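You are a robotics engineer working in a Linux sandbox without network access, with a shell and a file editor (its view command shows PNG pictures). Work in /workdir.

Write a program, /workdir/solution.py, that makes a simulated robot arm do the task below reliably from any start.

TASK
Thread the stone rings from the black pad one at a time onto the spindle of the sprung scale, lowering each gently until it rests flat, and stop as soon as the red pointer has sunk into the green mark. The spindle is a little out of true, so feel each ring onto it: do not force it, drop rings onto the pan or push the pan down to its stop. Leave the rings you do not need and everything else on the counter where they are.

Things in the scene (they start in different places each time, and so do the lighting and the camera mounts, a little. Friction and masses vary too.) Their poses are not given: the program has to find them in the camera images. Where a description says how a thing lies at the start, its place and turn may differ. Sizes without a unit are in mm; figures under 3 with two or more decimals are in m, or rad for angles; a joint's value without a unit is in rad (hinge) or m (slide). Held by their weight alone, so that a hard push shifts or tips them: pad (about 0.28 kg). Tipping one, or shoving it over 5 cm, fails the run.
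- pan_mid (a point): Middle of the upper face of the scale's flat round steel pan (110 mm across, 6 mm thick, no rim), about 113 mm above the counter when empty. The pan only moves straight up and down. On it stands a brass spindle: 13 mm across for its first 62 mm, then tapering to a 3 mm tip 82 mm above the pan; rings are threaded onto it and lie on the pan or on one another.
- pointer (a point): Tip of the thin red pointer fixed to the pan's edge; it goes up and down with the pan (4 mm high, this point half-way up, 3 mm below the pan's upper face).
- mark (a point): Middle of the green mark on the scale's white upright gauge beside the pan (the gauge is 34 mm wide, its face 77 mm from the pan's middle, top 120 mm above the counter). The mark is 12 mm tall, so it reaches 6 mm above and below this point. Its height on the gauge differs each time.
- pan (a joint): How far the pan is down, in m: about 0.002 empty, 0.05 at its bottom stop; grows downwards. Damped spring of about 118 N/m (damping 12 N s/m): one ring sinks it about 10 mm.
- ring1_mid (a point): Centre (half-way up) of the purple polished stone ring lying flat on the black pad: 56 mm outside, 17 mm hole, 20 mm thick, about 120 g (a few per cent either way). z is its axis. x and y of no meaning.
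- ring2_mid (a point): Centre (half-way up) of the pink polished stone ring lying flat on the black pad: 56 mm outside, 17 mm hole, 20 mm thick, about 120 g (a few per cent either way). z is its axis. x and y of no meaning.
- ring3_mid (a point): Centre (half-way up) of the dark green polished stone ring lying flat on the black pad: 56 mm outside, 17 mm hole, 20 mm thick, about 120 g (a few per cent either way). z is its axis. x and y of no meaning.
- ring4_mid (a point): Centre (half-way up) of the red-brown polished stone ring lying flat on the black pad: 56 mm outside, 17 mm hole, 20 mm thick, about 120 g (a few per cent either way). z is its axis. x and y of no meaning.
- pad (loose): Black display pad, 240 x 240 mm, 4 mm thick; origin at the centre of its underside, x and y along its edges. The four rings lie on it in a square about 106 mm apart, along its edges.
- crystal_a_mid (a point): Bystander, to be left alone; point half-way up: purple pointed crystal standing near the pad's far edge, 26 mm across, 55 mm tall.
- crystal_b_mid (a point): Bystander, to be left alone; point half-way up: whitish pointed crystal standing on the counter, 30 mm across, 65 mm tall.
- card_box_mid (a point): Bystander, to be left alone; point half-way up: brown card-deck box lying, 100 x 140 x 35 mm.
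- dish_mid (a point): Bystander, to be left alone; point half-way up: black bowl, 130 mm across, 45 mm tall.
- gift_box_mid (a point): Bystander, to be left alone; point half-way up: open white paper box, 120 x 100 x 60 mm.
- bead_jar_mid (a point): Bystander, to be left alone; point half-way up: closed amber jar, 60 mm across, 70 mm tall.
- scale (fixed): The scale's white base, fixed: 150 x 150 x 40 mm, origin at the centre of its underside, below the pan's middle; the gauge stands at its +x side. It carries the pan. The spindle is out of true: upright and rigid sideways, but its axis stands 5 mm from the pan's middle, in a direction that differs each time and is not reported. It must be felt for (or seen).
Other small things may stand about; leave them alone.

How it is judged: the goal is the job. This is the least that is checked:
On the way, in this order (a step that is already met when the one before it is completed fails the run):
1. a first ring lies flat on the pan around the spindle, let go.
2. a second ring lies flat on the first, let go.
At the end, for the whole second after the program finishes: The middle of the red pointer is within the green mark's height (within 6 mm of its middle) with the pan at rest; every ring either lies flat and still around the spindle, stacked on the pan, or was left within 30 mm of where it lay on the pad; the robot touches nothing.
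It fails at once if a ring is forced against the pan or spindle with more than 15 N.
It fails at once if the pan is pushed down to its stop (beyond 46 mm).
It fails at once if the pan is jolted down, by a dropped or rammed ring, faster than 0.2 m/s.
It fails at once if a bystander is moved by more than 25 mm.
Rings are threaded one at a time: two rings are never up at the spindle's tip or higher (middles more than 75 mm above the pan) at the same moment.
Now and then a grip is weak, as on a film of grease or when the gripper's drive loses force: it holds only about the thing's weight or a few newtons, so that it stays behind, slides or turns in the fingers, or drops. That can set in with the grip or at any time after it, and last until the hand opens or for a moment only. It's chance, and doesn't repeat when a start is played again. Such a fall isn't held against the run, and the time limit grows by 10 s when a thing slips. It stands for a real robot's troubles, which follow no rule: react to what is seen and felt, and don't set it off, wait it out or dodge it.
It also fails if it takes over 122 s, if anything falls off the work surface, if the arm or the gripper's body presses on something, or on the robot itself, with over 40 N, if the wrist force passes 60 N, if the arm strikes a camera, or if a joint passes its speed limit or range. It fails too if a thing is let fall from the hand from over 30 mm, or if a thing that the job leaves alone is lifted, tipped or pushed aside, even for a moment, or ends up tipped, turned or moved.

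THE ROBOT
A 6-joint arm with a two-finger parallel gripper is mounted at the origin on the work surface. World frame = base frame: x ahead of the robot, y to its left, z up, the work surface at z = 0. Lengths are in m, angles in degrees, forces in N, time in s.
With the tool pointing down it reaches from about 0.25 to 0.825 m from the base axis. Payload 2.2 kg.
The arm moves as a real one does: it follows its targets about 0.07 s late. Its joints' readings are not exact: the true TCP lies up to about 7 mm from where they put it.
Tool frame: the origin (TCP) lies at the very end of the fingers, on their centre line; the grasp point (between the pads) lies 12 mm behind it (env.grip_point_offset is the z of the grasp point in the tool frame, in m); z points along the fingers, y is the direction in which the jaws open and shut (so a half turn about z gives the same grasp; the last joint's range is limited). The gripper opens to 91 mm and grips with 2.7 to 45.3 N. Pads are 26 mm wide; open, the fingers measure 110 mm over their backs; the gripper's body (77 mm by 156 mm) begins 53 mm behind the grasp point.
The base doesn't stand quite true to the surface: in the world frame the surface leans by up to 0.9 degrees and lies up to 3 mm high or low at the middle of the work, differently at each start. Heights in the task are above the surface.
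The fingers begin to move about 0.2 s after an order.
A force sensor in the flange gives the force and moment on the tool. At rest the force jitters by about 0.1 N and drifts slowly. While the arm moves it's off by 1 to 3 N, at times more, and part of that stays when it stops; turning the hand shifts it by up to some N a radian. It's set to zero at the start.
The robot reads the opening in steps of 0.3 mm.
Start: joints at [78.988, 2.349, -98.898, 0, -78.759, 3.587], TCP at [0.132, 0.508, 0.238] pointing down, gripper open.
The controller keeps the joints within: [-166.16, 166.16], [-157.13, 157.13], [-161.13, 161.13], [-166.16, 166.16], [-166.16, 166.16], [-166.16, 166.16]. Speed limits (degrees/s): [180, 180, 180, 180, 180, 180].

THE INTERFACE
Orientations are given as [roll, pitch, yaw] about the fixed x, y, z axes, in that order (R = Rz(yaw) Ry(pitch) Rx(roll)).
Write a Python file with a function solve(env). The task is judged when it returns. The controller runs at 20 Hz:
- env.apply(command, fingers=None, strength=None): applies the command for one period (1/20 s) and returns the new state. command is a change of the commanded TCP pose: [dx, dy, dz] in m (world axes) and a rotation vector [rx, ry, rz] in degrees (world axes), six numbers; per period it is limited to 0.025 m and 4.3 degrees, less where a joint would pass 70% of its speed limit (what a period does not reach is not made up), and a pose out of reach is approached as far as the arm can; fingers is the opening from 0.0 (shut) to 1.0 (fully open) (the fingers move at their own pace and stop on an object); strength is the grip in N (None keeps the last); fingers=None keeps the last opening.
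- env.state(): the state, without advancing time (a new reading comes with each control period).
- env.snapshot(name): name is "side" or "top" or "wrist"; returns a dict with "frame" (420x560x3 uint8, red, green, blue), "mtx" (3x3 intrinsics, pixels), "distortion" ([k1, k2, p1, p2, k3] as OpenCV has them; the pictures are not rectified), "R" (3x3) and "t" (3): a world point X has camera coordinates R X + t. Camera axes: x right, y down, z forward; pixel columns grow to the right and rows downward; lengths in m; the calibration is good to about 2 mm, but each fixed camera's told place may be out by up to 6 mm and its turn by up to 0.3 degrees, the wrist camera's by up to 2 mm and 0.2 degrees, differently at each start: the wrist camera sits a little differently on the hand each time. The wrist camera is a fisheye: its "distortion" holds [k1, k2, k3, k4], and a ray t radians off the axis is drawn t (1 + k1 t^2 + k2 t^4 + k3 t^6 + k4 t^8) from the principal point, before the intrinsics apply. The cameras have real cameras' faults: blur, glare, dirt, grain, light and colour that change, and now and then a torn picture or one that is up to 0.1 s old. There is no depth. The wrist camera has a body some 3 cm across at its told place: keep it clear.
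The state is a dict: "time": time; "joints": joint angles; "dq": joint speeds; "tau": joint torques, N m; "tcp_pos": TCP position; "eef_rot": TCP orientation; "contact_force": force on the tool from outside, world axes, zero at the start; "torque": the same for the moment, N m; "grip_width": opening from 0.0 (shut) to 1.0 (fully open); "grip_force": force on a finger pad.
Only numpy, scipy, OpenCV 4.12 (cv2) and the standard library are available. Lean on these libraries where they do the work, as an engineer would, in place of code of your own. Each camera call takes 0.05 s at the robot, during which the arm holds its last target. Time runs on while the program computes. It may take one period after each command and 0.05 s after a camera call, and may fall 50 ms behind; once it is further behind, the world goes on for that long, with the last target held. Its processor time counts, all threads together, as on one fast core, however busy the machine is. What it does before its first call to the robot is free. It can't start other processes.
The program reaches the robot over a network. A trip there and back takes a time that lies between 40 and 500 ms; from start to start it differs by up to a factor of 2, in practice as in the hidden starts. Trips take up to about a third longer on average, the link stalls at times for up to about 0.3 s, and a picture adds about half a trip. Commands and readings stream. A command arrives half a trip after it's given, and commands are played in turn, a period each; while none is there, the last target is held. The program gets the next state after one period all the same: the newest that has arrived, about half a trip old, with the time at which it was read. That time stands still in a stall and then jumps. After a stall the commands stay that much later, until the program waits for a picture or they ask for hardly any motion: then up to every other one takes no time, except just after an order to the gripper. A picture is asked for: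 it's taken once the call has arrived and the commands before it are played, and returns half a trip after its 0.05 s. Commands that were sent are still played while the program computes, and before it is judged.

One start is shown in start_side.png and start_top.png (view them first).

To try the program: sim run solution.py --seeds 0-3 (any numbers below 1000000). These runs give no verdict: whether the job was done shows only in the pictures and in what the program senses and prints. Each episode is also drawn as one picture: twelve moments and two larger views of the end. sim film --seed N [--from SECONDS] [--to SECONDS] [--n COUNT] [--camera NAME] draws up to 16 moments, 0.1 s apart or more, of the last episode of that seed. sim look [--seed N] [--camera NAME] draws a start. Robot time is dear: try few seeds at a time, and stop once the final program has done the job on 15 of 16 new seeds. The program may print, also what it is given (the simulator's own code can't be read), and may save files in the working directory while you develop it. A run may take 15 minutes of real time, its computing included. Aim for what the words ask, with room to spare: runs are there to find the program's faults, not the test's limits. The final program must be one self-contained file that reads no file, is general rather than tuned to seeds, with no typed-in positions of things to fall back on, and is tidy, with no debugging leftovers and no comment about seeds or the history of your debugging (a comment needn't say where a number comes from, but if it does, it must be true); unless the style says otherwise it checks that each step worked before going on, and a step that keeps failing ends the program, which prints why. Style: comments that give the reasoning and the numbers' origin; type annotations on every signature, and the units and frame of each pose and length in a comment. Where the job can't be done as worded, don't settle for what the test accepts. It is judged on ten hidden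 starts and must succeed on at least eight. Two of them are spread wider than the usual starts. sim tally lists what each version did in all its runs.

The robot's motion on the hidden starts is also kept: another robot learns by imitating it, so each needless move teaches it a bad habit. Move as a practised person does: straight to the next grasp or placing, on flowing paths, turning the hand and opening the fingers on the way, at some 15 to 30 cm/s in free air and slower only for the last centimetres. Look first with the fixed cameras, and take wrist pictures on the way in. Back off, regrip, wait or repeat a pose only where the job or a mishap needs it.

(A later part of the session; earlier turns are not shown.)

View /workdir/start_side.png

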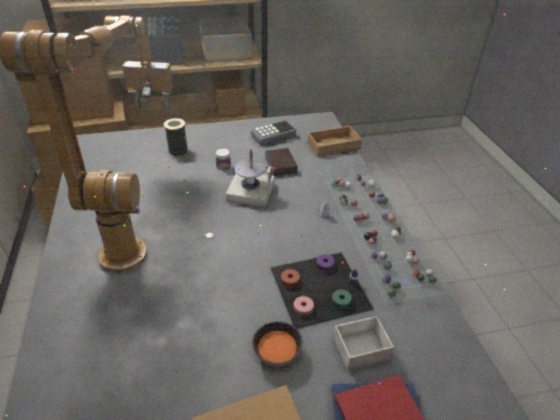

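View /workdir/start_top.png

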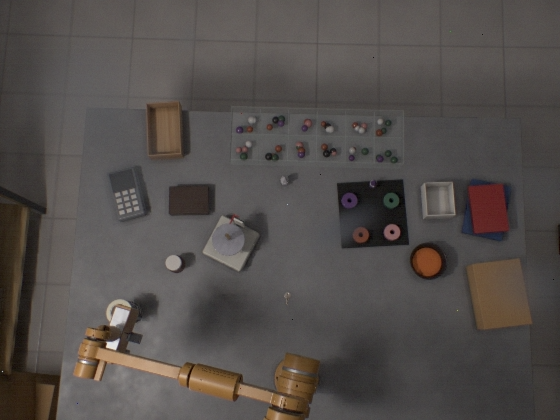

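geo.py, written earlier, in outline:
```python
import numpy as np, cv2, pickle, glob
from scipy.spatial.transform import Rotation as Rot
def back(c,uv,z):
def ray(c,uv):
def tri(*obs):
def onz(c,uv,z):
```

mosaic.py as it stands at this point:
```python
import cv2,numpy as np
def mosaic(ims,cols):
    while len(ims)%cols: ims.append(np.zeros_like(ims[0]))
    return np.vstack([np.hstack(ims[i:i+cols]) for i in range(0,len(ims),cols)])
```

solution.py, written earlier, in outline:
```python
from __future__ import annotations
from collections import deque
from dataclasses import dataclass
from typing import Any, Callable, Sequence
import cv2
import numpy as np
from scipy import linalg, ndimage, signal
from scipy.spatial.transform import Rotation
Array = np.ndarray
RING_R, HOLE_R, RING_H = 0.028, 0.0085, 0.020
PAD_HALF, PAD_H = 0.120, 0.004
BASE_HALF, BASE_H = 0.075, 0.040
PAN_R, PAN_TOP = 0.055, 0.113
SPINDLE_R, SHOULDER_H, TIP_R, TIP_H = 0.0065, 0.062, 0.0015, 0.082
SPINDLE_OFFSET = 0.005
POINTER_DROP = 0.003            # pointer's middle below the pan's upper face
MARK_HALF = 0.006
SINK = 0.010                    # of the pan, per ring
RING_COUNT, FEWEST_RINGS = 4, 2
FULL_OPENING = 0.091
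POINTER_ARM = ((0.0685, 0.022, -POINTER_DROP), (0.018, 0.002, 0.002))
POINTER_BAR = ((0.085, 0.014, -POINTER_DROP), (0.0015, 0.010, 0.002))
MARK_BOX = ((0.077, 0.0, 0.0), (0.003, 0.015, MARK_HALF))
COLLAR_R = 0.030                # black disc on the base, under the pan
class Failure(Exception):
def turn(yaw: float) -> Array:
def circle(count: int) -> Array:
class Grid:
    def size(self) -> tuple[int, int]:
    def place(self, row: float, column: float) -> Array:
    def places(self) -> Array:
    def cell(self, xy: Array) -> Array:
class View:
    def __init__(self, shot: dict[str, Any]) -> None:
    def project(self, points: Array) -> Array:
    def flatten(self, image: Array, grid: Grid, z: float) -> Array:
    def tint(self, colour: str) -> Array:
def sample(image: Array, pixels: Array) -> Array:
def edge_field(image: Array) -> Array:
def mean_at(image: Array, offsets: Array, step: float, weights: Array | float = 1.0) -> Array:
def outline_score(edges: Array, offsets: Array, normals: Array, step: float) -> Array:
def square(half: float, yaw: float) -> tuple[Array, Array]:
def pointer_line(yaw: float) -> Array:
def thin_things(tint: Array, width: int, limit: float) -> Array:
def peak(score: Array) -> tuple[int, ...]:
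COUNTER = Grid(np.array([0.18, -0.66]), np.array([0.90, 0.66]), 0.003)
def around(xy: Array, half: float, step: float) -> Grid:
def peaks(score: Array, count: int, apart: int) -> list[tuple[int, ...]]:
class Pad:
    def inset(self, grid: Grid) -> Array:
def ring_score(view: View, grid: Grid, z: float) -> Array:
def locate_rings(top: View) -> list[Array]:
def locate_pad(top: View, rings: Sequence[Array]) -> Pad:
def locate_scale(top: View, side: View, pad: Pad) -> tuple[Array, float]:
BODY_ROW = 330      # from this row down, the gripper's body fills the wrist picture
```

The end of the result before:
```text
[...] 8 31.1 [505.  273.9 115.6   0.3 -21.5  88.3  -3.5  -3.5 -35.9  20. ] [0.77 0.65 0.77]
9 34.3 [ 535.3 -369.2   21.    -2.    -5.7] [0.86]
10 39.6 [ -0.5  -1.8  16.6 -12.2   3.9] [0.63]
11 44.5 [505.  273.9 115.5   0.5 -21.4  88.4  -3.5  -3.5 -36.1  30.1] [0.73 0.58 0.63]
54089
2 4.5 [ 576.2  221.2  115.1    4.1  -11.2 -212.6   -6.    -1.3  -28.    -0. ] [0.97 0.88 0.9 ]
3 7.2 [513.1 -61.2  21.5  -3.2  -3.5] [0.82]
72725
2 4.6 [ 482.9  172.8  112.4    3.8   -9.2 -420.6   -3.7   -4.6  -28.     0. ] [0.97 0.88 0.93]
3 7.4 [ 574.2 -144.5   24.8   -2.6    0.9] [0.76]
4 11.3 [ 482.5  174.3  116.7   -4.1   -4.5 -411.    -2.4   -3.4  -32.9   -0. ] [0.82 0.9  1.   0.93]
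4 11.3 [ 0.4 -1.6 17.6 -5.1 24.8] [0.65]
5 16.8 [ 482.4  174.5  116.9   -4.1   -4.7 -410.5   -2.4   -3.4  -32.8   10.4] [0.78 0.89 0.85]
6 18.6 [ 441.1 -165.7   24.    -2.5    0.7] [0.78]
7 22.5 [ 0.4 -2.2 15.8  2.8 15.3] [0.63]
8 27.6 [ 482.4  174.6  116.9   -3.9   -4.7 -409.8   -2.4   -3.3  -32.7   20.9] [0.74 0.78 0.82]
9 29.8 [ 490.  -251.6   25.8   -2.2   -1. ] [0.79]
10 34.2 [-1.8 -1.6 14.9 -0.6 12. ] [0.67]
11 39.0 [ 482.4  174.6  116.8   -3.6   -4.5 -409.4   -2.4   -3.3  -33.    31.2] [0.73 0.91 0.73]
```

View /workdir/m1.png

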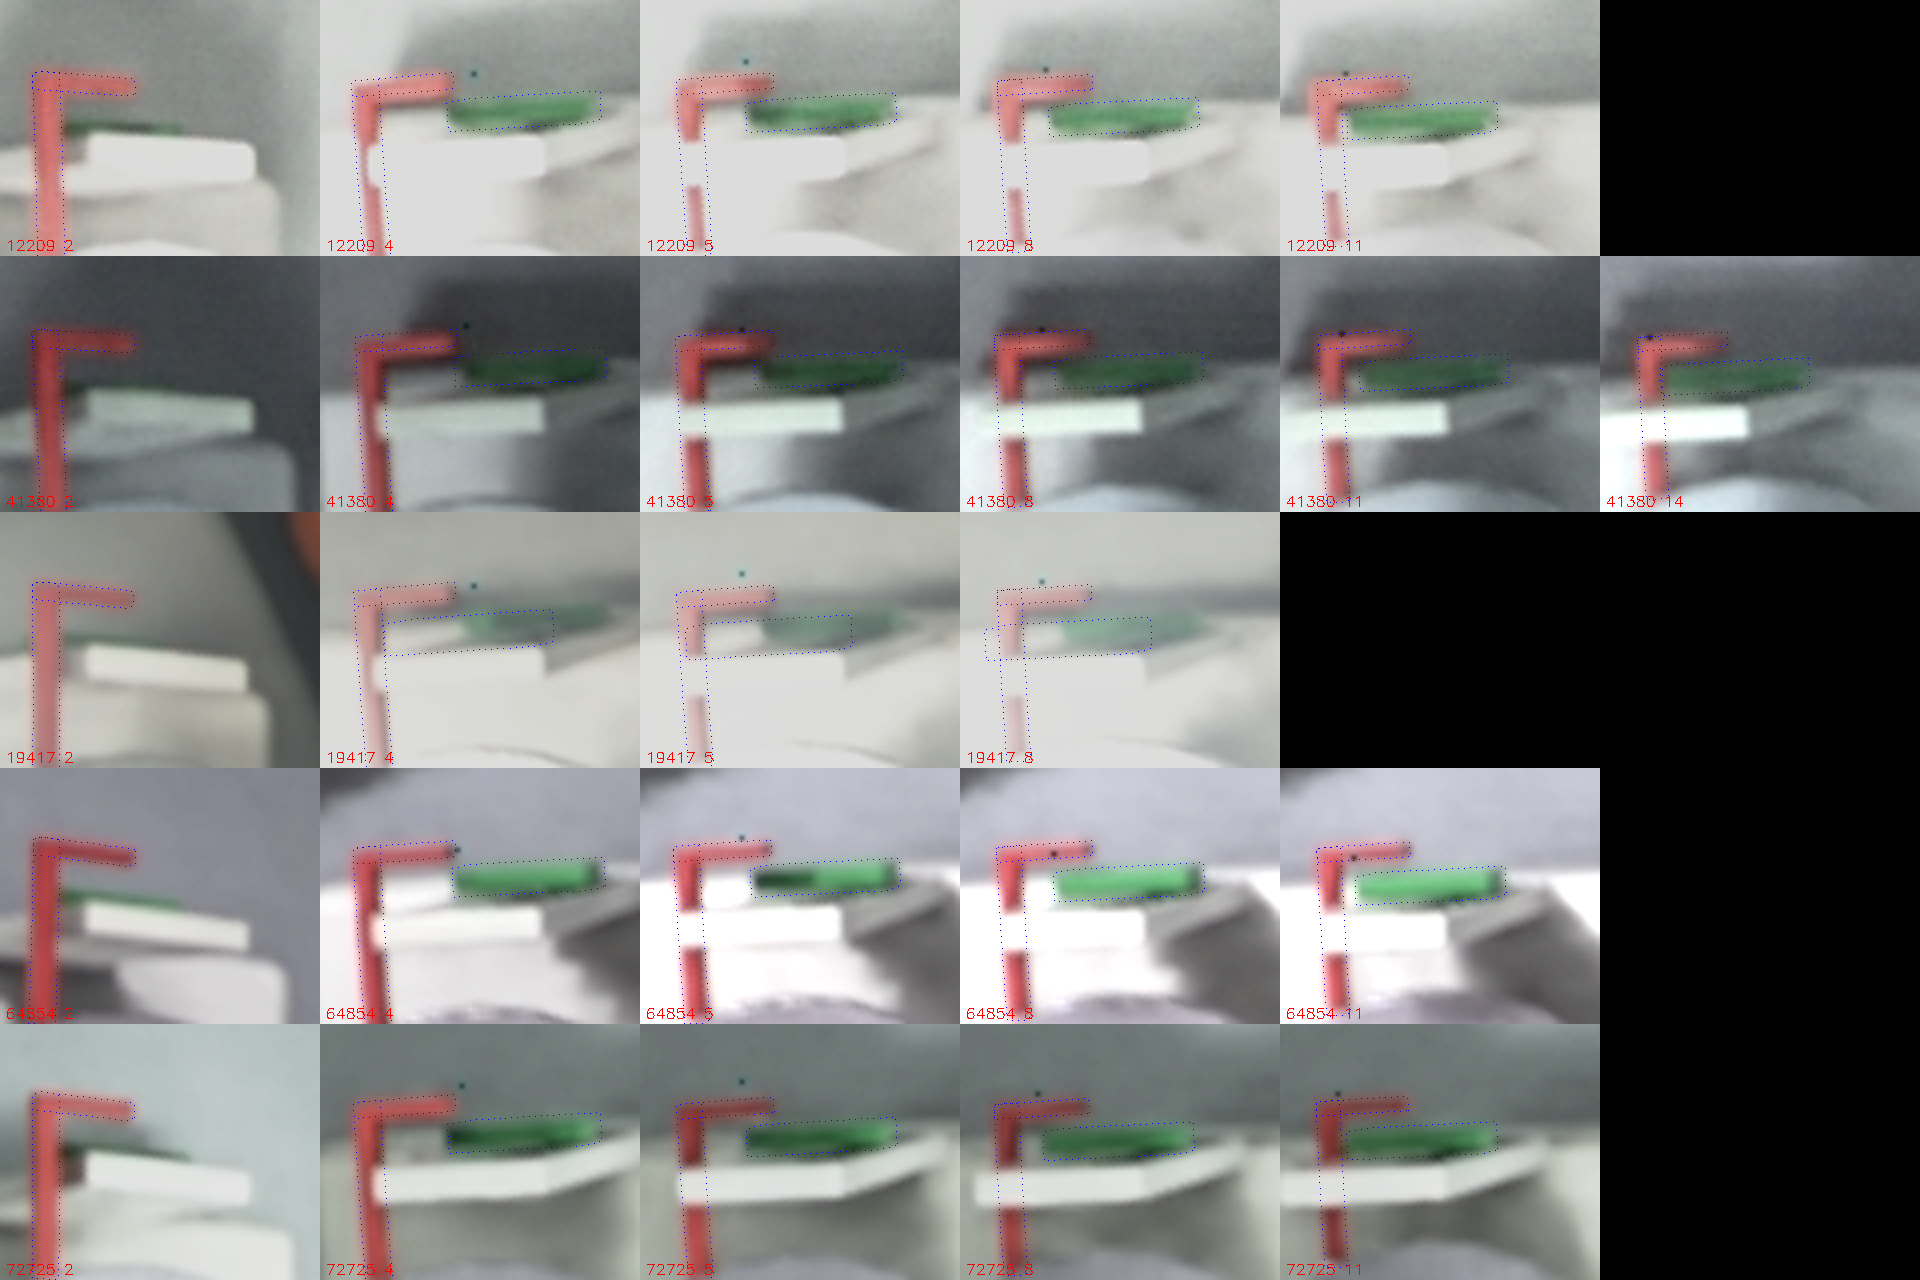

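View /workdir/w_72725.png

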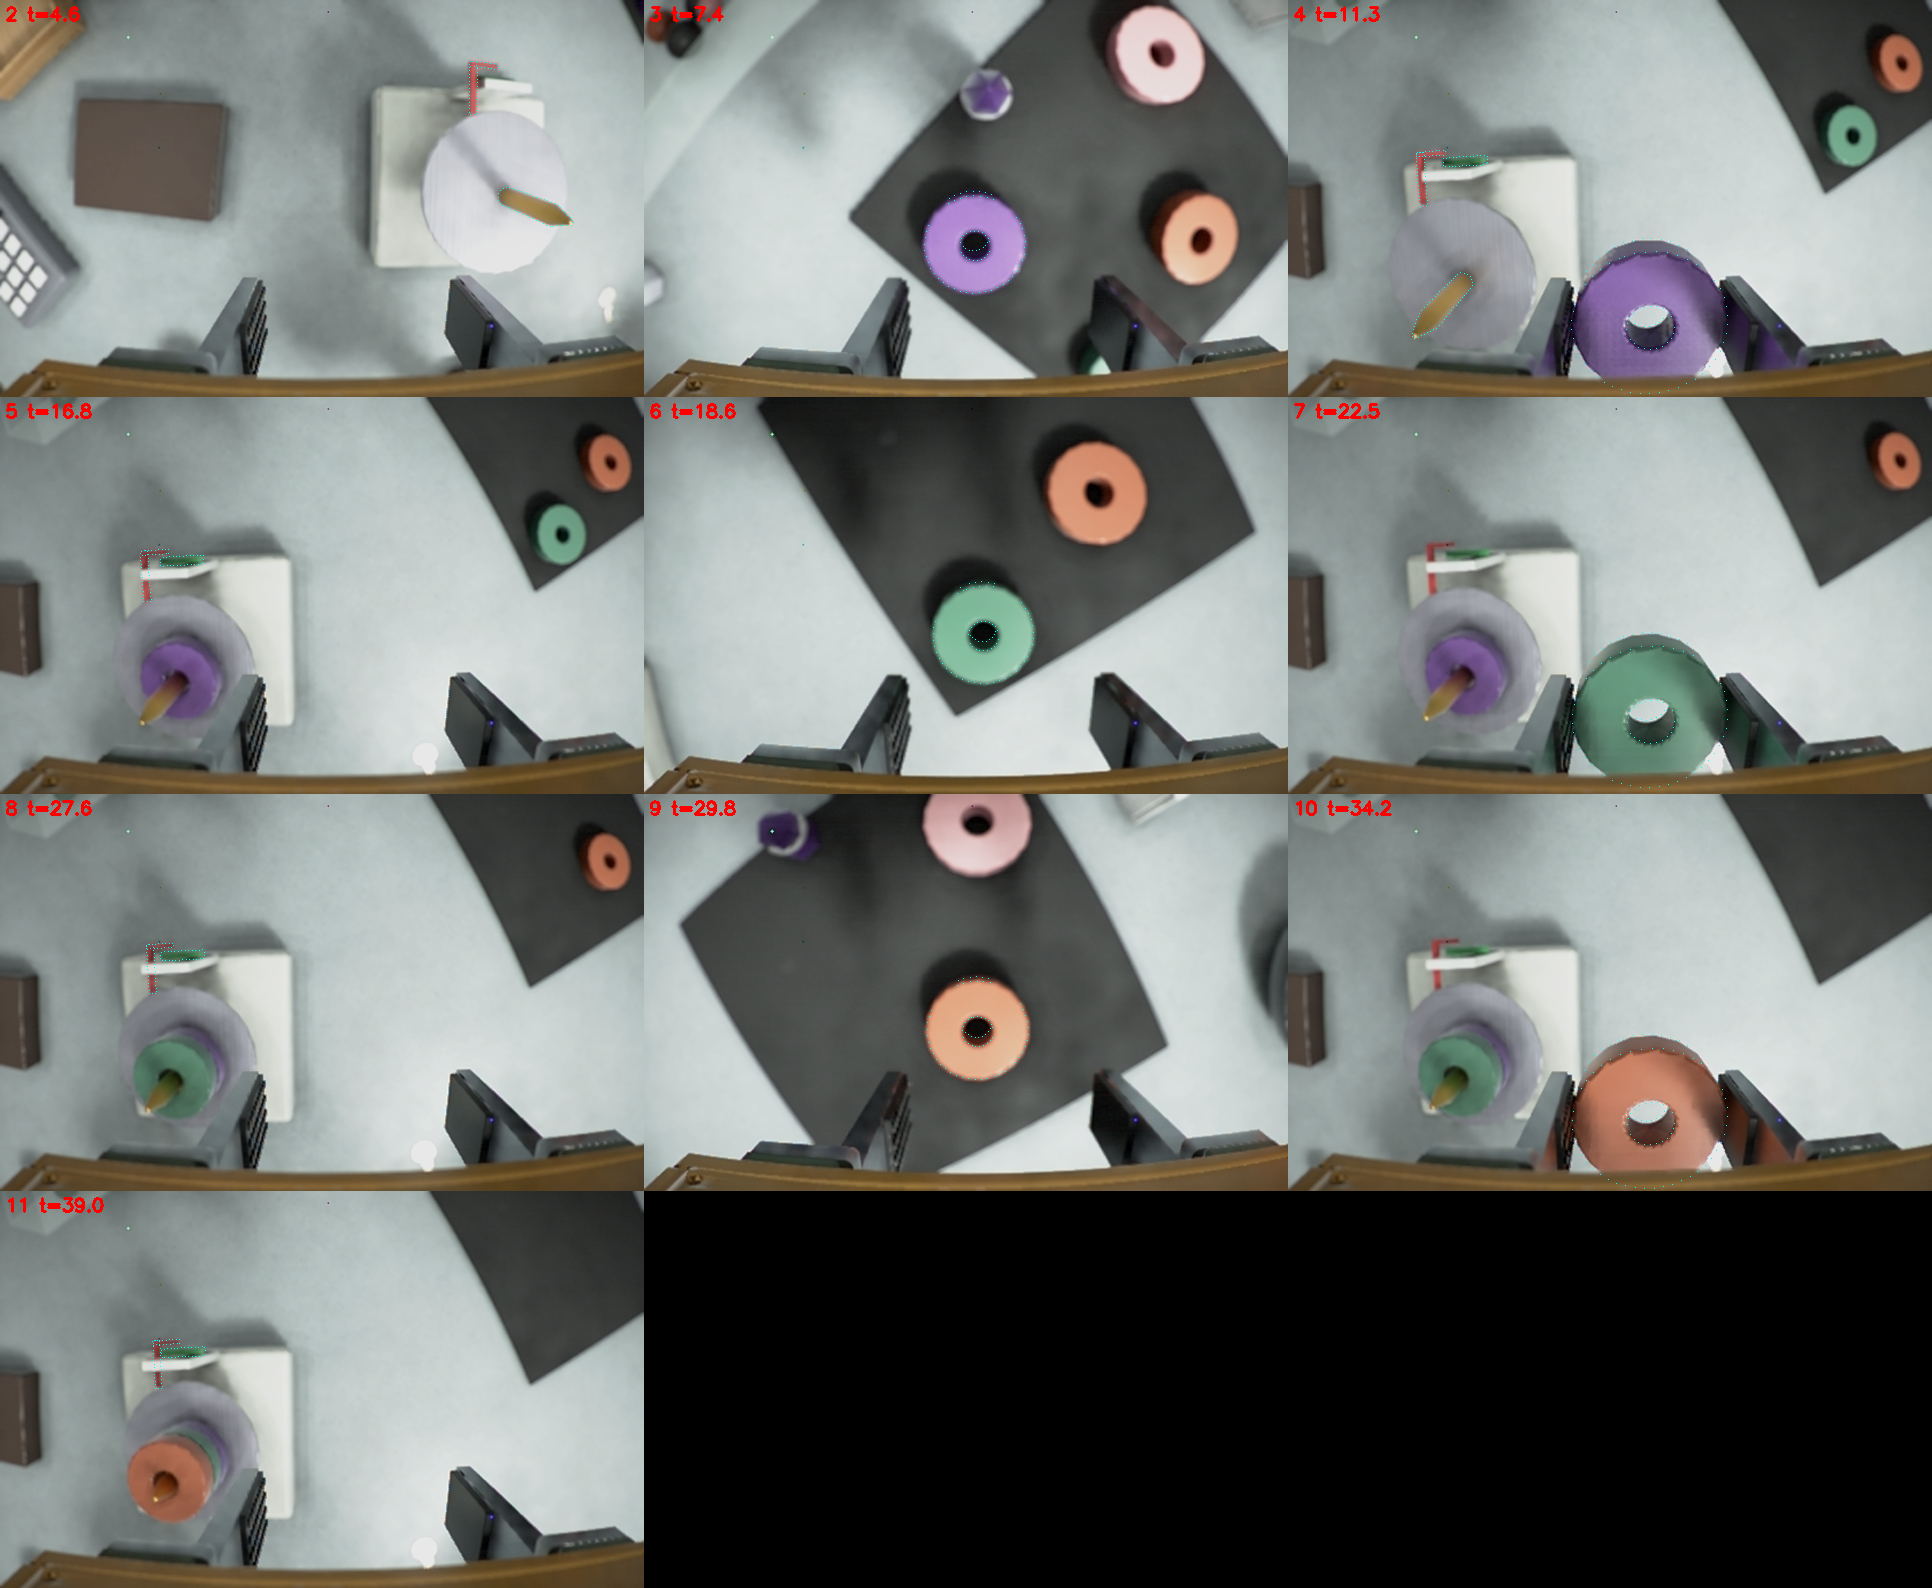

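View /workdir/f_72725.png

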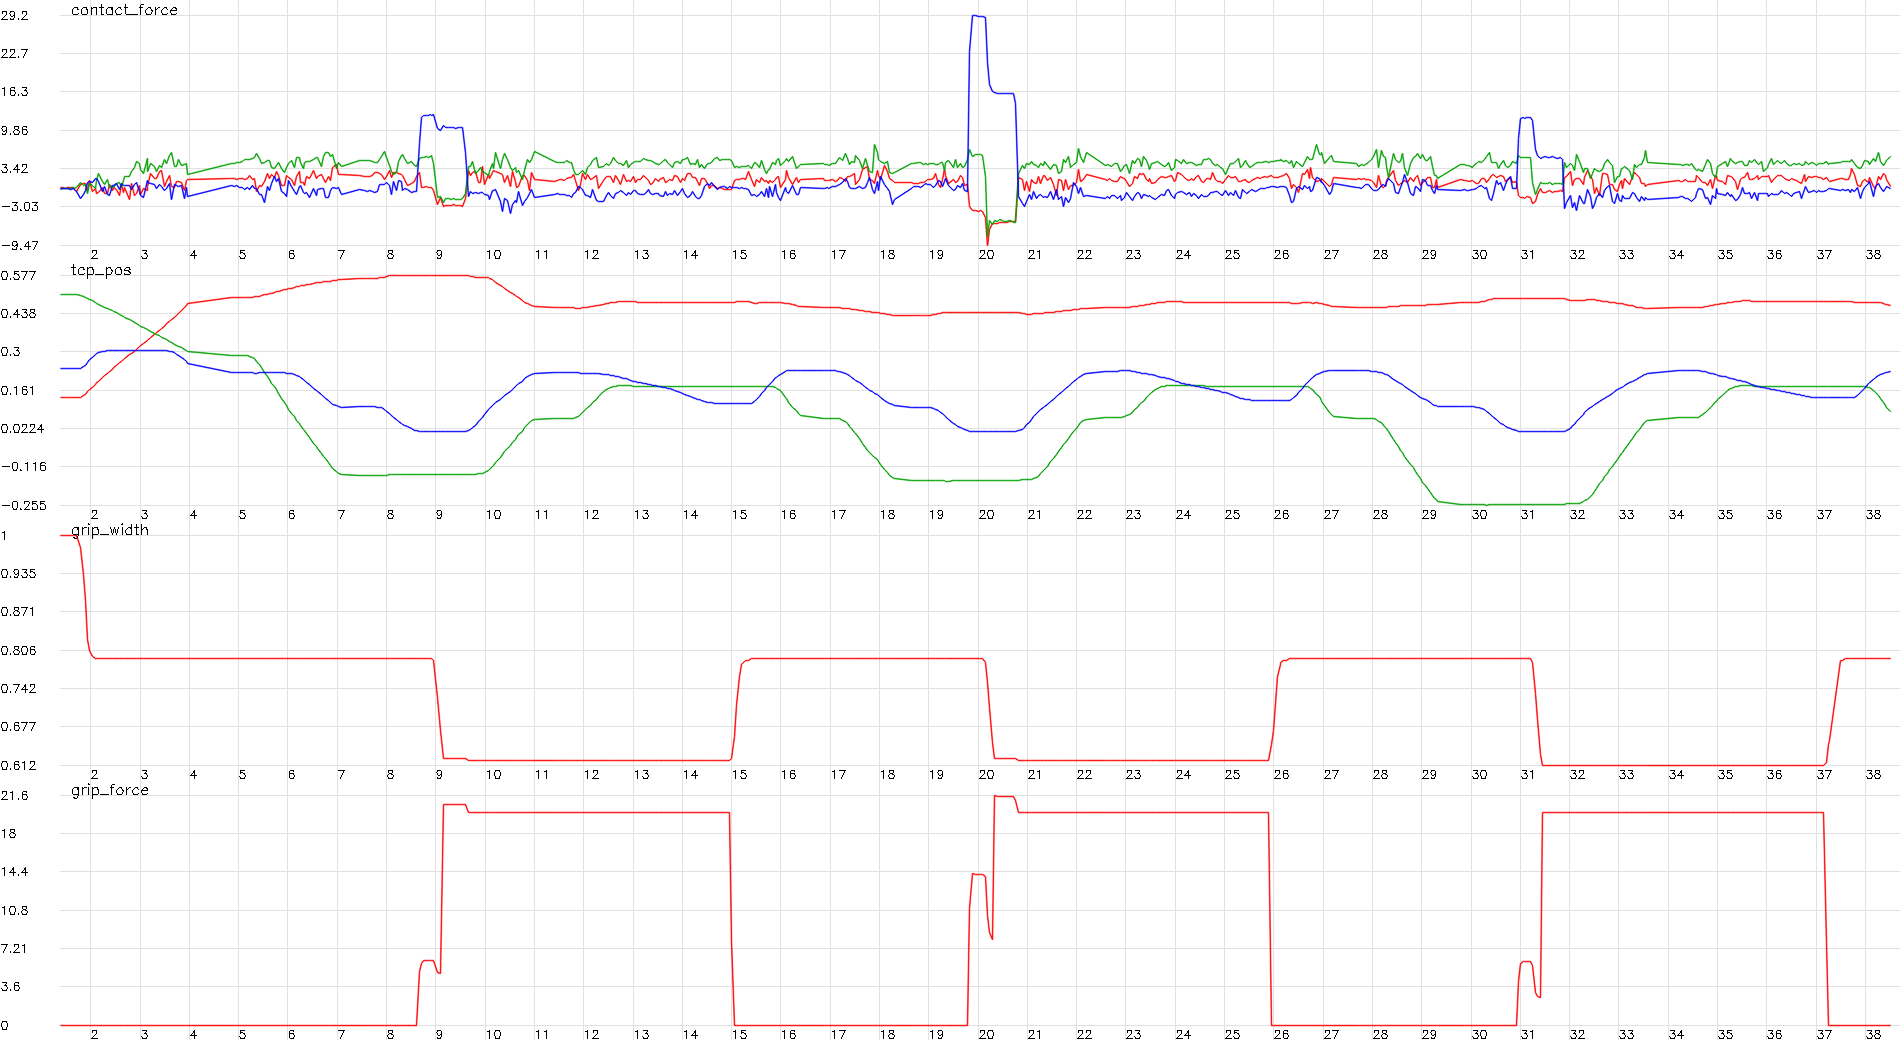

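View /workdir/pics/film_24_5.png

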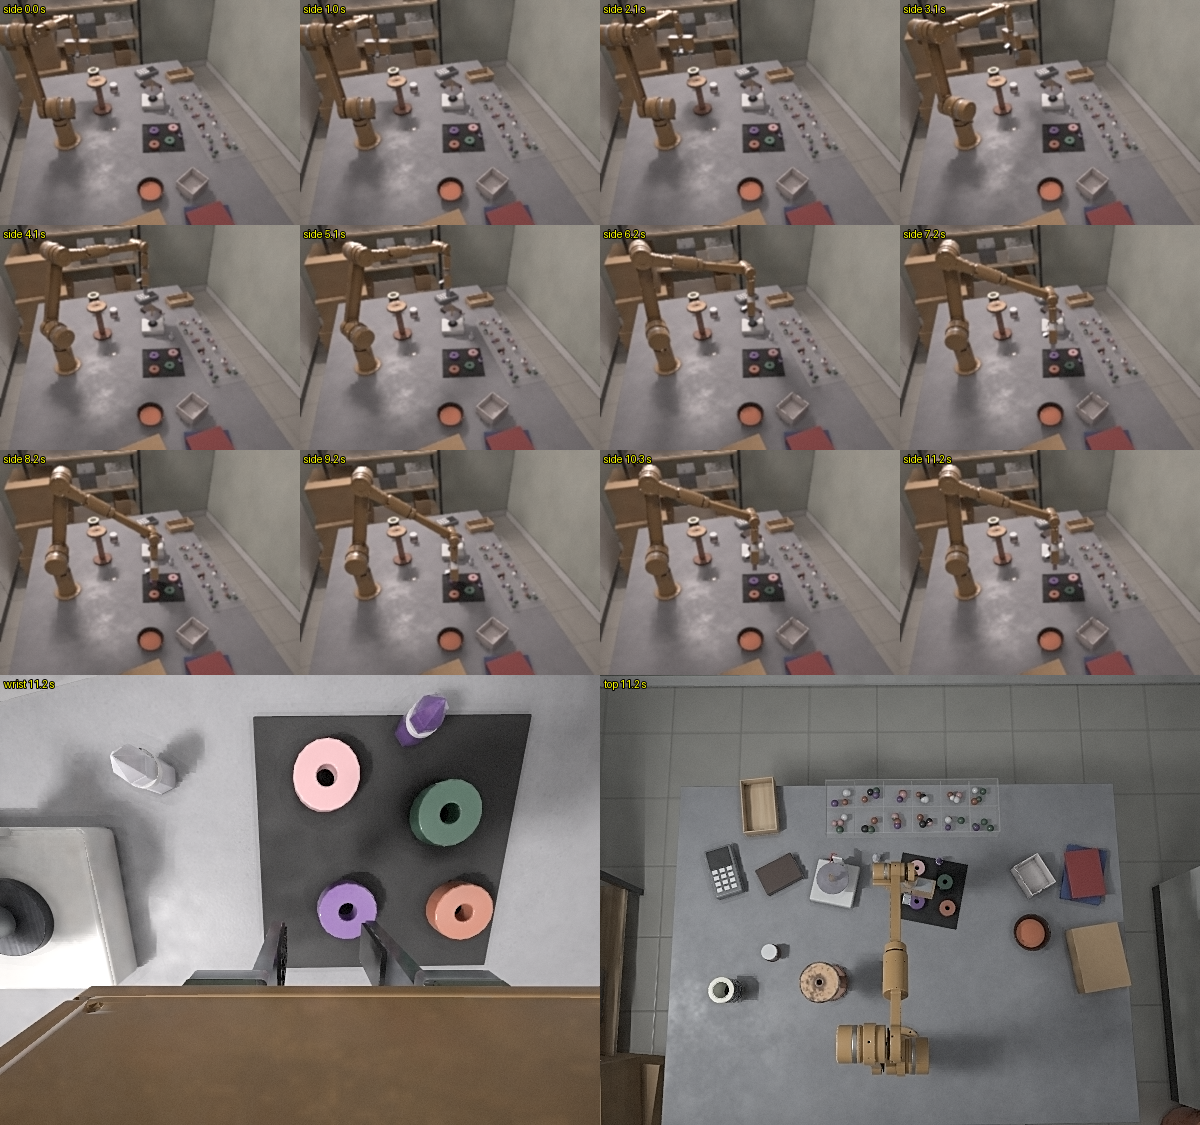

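```bash
cd /workdir; cat > cal.py <<'E'
from solution import *
import solution as S
from geo import *;from mosaic import *
def radial(v,c,z,r0,span,n=96):
    ring=np.c_[circle(n),np.zeros(n)];rr=np.arange(r0-span,r0+span,.00005)
    px=v.project(np.r_[c[:2],z]+ring[:,None]*rr[None,:,None]);pr=sample(v.rgb,px)
    g=np.linalg.norm(ndimage.gaussian_filter1d(pr,4,axis=1,order=1),axis=2)
    return rr[g.argmax(1)]*1000,ring
ims=[]
for f in sorted(glob.glob('data/run_*')):
    r=pickle.load(open(f,'rb'));V=[View(s) for s in r['shots']]
    F=[x for x in r['fits'] if len(x['mean'])==5]
    for j,x in enumerate(F):
        if x['mean'][2]>.06: continue
        i=x['shot'];c=x['mean'][:3];obs=[(V[i].eye,c)]
        for k in range(2,i):
            u=V[k].project(c[None])[0]
            if 30<u[0]<530 and 25<u[1]<290 and abs(V[k].rot[0]@V[i].rot[0])>.99:
                p,sh=fit_ring(V[k],np.r_[c,0,0],[.01,.01,.005,.003,.003])
                if sh>.55: obs.append((V[k].eye,p[:3]))
        if len(obs)<2: continue
        A=np.zeros((3,3));b=np.zeros(3)
        for n,(o,p) in enumerate(obs):
            d=(p-o)/np.linalg.norm(p-o);P=(np.eye(3)-np.outer(d,d))*(30 if n==0 else 1);A+=P;b+=P@o
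        X=np.linalg.solve(A,b)
        ro,ring=radial(V[i],X,X[2],.028,.002);rh,_=radial(V[i],X,X[2],.009,.0015);away=ring@(V[i].eye-X)<0
        out='%s %d n=%d z size %.1f tri %.1f | outer away %.2f near %.2f hole away %.2f near %.2f'%(f[9:14],i,len(obs),c[2]*1e3,X[2]*1e3,np.median(ro[away]),np.median(ro[~away]),np.median(rh[away]),np.median(rh[~away]))
        if j+1<len(F):
            h=F[j+1];zs=[s['tcp_pos'][2] for s in r['log'][r['shots'][i]['k']:r['shots'][h['shot']]['k']] if s['grip_force']>15]
            out+=' | in hand true %.1f meas %.1f'%((X[2]-zs[2])*1e3,(h['mean'][2]-r['shots'][h['shot']]['state']['tcp_pos'][2])*1e3)
            fr=r['shots'][h['shot']]['frame'];ims.append(cv2.resize(cv2.convertScaleAbs(fr[195:345,235:395,::-1],alpha=230/np.percentile(fr,97)),None,fx=3,fy=3,interpolation=cv2.INTER_CUBIC))
        print(out)
cv2.imwrite('m1.png',mosaic(ims[:12],4))
E
python3 cal.py
```

View /workdir/m1.png

```text
12209 6 n=2 z size 27.3 tri 30.2 | outer away 28.20 near 28.15 hole away 8.00 near 8.00 | in hand true 17.3 meas 15.9
41380 9 n=2 z size 27.6 tri 30.4 | outer away 28.05 near 28.20 hole away 8.05 near 8.00 | in hand true 17.0 meas 15.1
41380 12 n=3 z size 24.5 tri 25.7 | outer away 28.00 near 28.20 hole away 8.20 near 8.20 | in hand true 15.6 meas 16.2
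72725 6 n=3 z size 24.0 tri 29.7 | outer away 27.50 near 27.65 hole away 8.15 near 8.00 | in hand true 17.9 meas 15.8
72725 9 n=4 z size 25.8 tri 32.4 | outer away 27.35 near 27.55 hole away 8.10 near 8.00 | in hand true 20.0 meas 14.9
```

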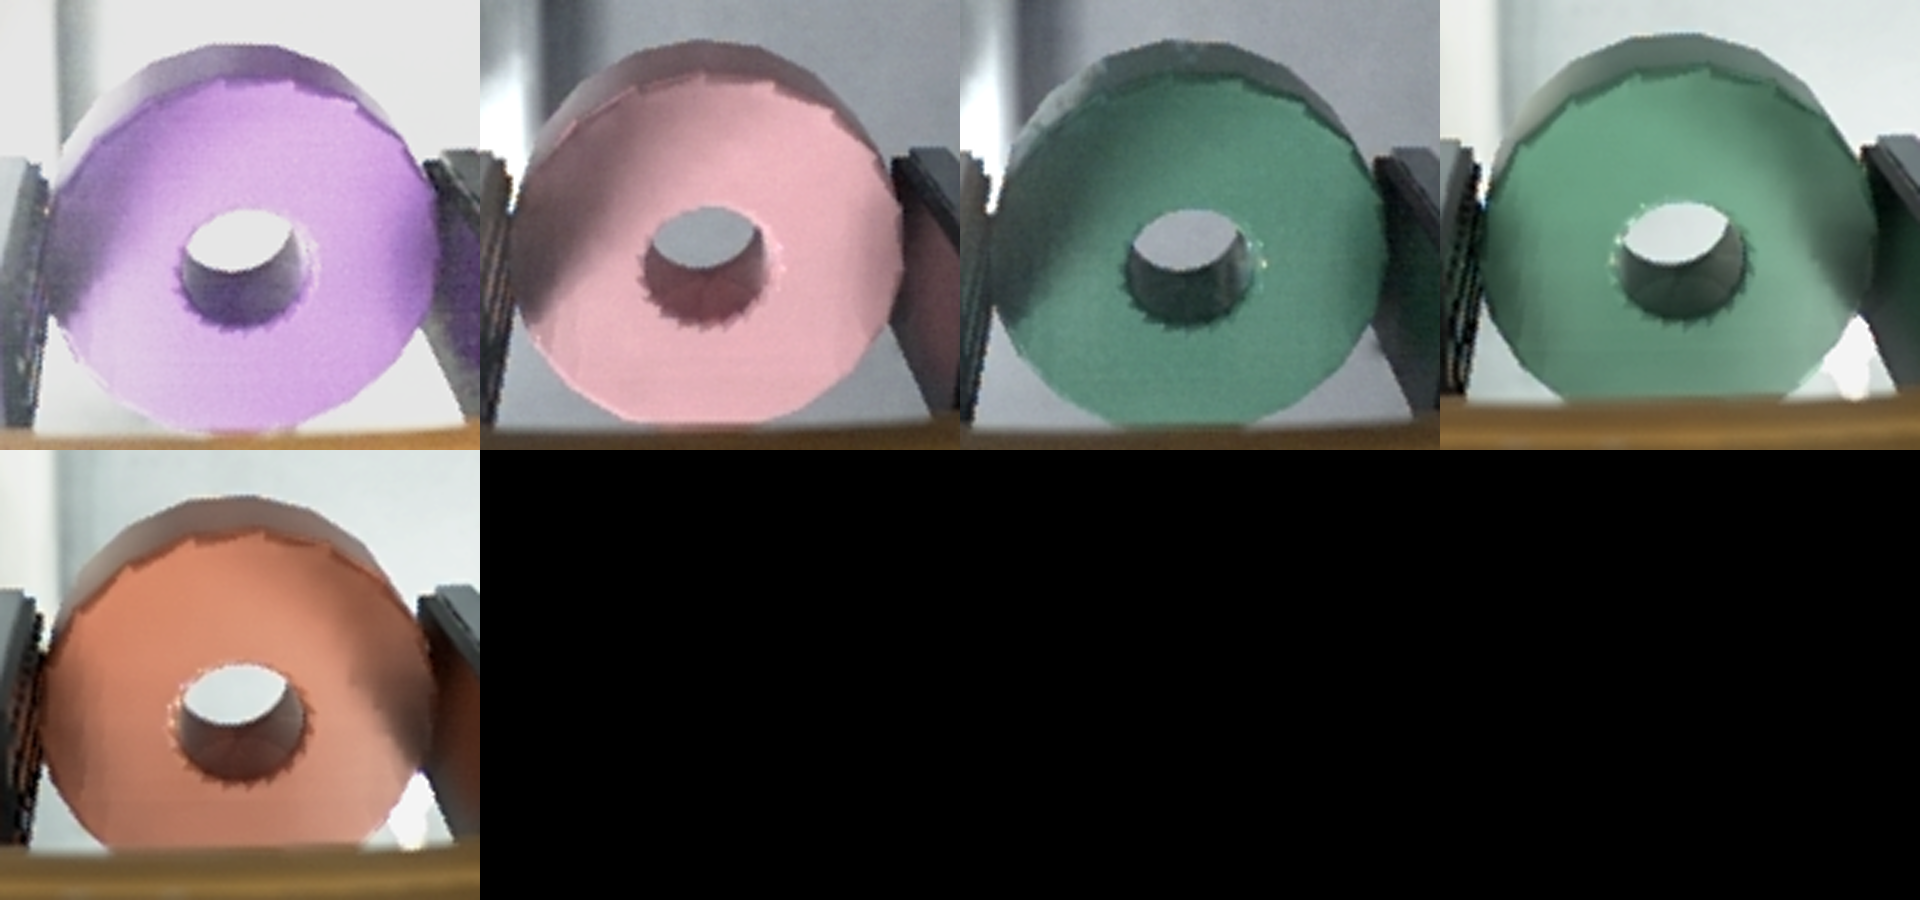

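```bash
cd /workdir; cat > noise.py <<'E'
from geo import *
import sys
for f in (sorted(glob.glob('data/run_*')) if len(sys.argv)<2 else [f'data/run_{k}.pkl' for k in sys.argv[1:]]):
    r=pickle.load(open(f,'rb'));L=r['log']
    for x in r['fits']:
        if len(x['mean'])==5 and x['mean'][2]>.2:
            k=r['shots'][x['shot']]['k'];e=next((i for i in range(k,len(L)) if L[i]['grip_force']<5),len(L))
            seg=[L[i] for i in range(k,e) if L[i]['time']>L[i-1]['time']]
            if len(seg)<40: continue
            P=np.array([s['tcp_pos'] for s in seg]);F=np.array([s['contact_force'] for s in seg]);ztip=P[0,2]-.025
            fin=P[-1];over=np.linalg.norm(P[:,:2]-fin[:2],axis=1)<.006;i0=np.argmax(over)+6
            base=F[:i0].mean(0);d=np.array([F[i-3:i+1].mean(0) for i in range(i0,len(F))])-base
            c=L[e-1]['cmd']+L[0]['tcp_pos']-L[0]['cmd']
            print(f[9:14],'n',i0,'max lat %.2f max z %.2f end z %.2f'%(np.linalg.norm(d[:,:2],axis=1).max(),d[:,2].max(),d[-1,2]),'mean',d.mean(0).round(2),'read-cmd',((fin-c)*1e3).round(1),'xy wander',((P[i0+6::10,:2]-fin[:2])*1e3).round(1).ravel())
E
python3 noise.py; python3 -c "
from geo import *
r=pickle.load(open('data/run_54089.pkl','rb'))
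for s in r['log'][-36:]: print('%.2f'%s['time'],s['tcp_pos'],'%.1f %.1f'%(s['grip_width']*91,s['grip_force']),s['contact_force'].round(1))"
```

```text
12209 n 31 max lat 0.86 max z 1.15 end z 1.09 mean [-0.01  0.25  0.56] read-cmd [ 0.3  0.1 -2.2] xy wander [-0.4  0.9 -0.6  0.8 -0.3 -0.1 -0.  -0. ]
12209 n 33 max lat 0.48 max z 1.26 end z 0.99 mean [0.09 0.04 0.48] read-cmd [  0.3   0.6 -12.5] xy wander [-0.1 -0.  -0.1 -0.  -0.1 -0. ]
12209 n 30 max lat 1.06 max z 1.55 end z 1.11 mean [0.05 0.07 0.65] read-cmd [ 0.3  0.1 -2.3] xy wander [ 0.3  0.7 -0.2  0.6 -0.   0. ]
19417 n 27 max lat 2.44 max z 1.01 end z 1.01 mean [-0.8   0.58  0.5 ] read-cmd [ 0.1  0.5 -0.2] xy wander [ 0.2  0.9 -0.5  0.5 -0.1 -0.1 -0.  -0. ]
19417 n 30 max lat 1.08 max z 0.68 end z 0.32 mean [0.07 0.39 0.19] read-cmd [0.4 0.1 0.8] xy wander [ 0.   0.9 -0.2  0.4 -0.3 -0.1]
41380 n 29 max lat 1.15 max z 1.29 end z 0.82 mean [-0.24  0.51  0.61] read-cmd [0.4 0.2 0.8] xy wander [-0.6  1.3 -0.4  0.5 -0.3  0.1 -0.  -0. ]
41380 n 28 max lat 0.69 max z 0.72 end z 0.72 mean [0.13 0.16 0.02] read-cmd [0.3 0.2 0.8] xy wander [-0.5  1.1 -0.3  0.5 -0.3 -0.1  0.   0. ]
41380 n 28 max lat 1.03 max z 1.08 end z 0.92 mean [-0.09  0.32  0.19] read-cmd [0.3 0.2 0.8] xy wander [-0.3  1.  -0.3  0.4  0.   0. ]
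41380 n 28 max lat 0.86 max z 1.47 end z 1.47 mean [0.34 0.21 0.78] read-cmd [0.3 0.1 0.7] xy wander [-0.3  1.2 -0.1  0.7]
64854 n 32 max lat 1.22 max z 1.42 end z 1.39 mean [0.21 0.23 0.44] read-cmd [  0.4   0.2 -20. ] xy wander [-1.7  0.9 -1.2  0.1 -0.8  0.1 -0.1 -0.1]
64854 n 30 max lat 0.93 max z 1.65 end z 1.65 mean [ 0.09 -0.15  0.42] read-cmd [ 0.4  0.2 -6.4] xy wander [-1.5  0.5 -1.2  0.7 -0.5 -0.2  0.   0. ]
64854 n 31 max lat 0.84 max z 0.70 end z 0.62 mean [0.3  0.12 0.01] read-cmd [ 0.3  0.3 -6.6] xy wander [-1.2  0.6 -0.6  0.4 -0.   0. ]
72725 n 28 max lat 1.89 max z 1.69 end z 1.21 mean [-0.3   0.47  0.39] read-cmd [ 0.2  0.3 -0.1] xy wander [-0.1  1.1 -0.4  0.9 -0.2  0.2 -0.2  0.1]
72725 n 29 max lat 0.92 max z 1.38 end z 1.38 mean [0.03 0.21 0.49] read-cmd [ 0.4  0.1 -0. ] xy wander [-0.2  1.  -0.4  0.6 -0.4 -0.   0.   0. ]
72725 n 29 max lat 0.90 max z 0.96 end z 0.80 mean [0.34 0.34 0.42] read-cmd [0.2 0.7 0.8] xy wander [ 0.3  0.2 -0.1  0.  -0.   0.1]
7.85 [ 0.5114 -0.0595  0.0587] 72.1 0.0 [ 2.9 -3.2 -0.7]
7.88 [ 0.5118 -0.0597  0.0527] 72.1 0.0 [ 4.4 -2.3  0.3]
7.93 [ 0.5121 -0.06    0.0448] 72.1 0.0 [ 4.3 -1.9 -0.8]
8.00 [ 0.5124 -0.0603  0.0361] 72.1 0.0 [ 3.9 -1.1 -1.1]
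8.03 [ 0.5126 -0.0604  0.0325] 72.1 0.0 [ 3.5 -0.6 -0.4]
8.08 [ 0.5129 -0.0605  0.0276] 72.1 0.0 [ 3.6 -1.7  0.4]
8.10 [ 0.5129 -0.0606  0.026 ] 72.1 0.0 [ 2.7 -1.2 -0. ]
8.10 [ 0.5129 -0.0606  0.026 ] 72.1 0.0 [ 2.7 -1.2 -0. ]
8.25 [ 0.5131 -0.0608  0.0134] 72.1 0.0 [ 3.4 -0.1  0.2]
8.30 [ 0.5129 -0.0608  0.0104] 72.1 0.0 [ 3.3 -1.   0.4]
8.35 [ 0.5127 -0.0608  0.0085] 72.1 0.0 [ 3.4 -1.3  0.1]
8.38 [ 0.5127 -0.0609  0.0081] 72.1 0.0 [ 3.1 -1.7 -0.4]
8.43 [ 0.513  -0.0609  0.0079] 72.1 0.0 [ 3.5 -1.6  0.5]
8.47 [ 0.5132 -0.0609  0.0077] 72.1 0.0 [ 3.4 -1.1  0.4]
8.56 [ 0.5133 -0.0609  0.0075] 72.1 0.0 [ 3.3 -1.1  0.2]
8.60 [ 0.5133 -0.0609  0.0075] 72.1 0.0 [ 3.2 -1.1  0.4]
8.65 [ 0.5133 -0.0609  0.0075] 71.8 0.0 [ 3.3 -1.2  0.5]
8.69 [ 0.5133 -0.0609  0.0075] 69.6 0.0 [ 3.3 -1.5  0.3]
8.76 [ 0.5133 -0.0609  0.0075] 63.6 0.0 [ 3.4 -1.5  0.6]
8.81 [ 0.5133 -0.0606  0.0074] 58.3 0.3 [ 3.1 -0.7  0.5]
8.86 [ 0.5133 -0.0607  0.0074] 56.4 20.0 [ 2.7 -2.   0.3]
8.88 [ 0.5133 -0.0607  0.0074] 56.4 20.0 [ 2.8 -2.   0.6]
8.93 [ 0.5133 -0.0607  0.0074] 56.4 20.0 [ 2.7 -2.1  0.5]
9.01 [ 0.5133 -0.0607  0.0074] 56.4 20.0 [ 2.8 -2.   0.4]
9.06 [ 0.5133 -0.0606  0.0074] 56.7 8.6 [ 2.9 -1.7  0.3]
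9.10 [ 0.5133 -0.0607  0.0074] 56.7 7.8 [ 2.8 -1.8  0.4]
9.15 [ 0.5133 -0.0606  0.0074] 57.0 7.7 [ 2.8 -1.7  0.4]
9.21 [ 0.5133 -0.0607  0.0074] 57.0 7.7 [ 3.  -1.6  0.5]
9.26 [ 0.5133 -0.0606  0.0074] 57.0 7.7 [ 2.9 -1.8  0.4]
9.28 [ 0.5132 -0.0606  0.0075] 56.7 7.7 [ 3.1 -1.5 -0.8]
9.28 [ 0.5132 -0.0606  0.0075] 56.7 7.7 [ 3.1 -1.5 -0.8]
9.28 [ 0.5132 -0.0606  0.0075] 56.7 7.7 [ 3.1 -1.5 -0.8]
9.42 [ 0.5089 -0.0604  0.0179] 56.4 7.7 [ 2.6  0.1 -1.7]
9.51 [ 0.5078 -0.0603  0.0324] 49.4 0.0 [ 2.  -2.   1.3]
9.55 [ 0.5096 -0.0604  0.0362] 47.2 0.0 [ 3.5 -1.4  0.3]
9.60 [ 0.5093 -0.0604  0.0398] 46.6 0.0 [ 3.2 -2.6 -0.7]
```

```bash
cd /workdir; cat > wander.py <<'E'
from geo import *
import sys
ser=[]
for k in sys.argv[1:]:
    r=pickle.load(open(f'data/run_{k}.pkl','rb'));L=r['log']
    x=[x for x in r['fits'] if len(x['mean'])==5 and x['mean'][2]>.2][0]
    a=r['shots'][x['shot']]['k'];e=next((i for i in range(a,len(L)) if L[i]['grip_force']<5),len(L))
    seg=L[a:e];P=np.array([s['tcp_pos'] for s in seg]);t=np.array([s['time'] for s in seg]);C=np.array([s['cmd'] for s in seg])
    ser.append((t,np.c_[np.clip((P-P[-1])[:,:2]*1e3,-4,4),(P[:,2]-P[-1,2]-.071)*1e3/15,np.clip((C-C[-1])[:,:2]*1e3,-4,4)],k+' x y, (z-shoulder)/15'))
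plot(ser,'m2.png',H=330)
E
python3 wander.py 64854 41380 19417 72725
```

View /workdir/m2.png

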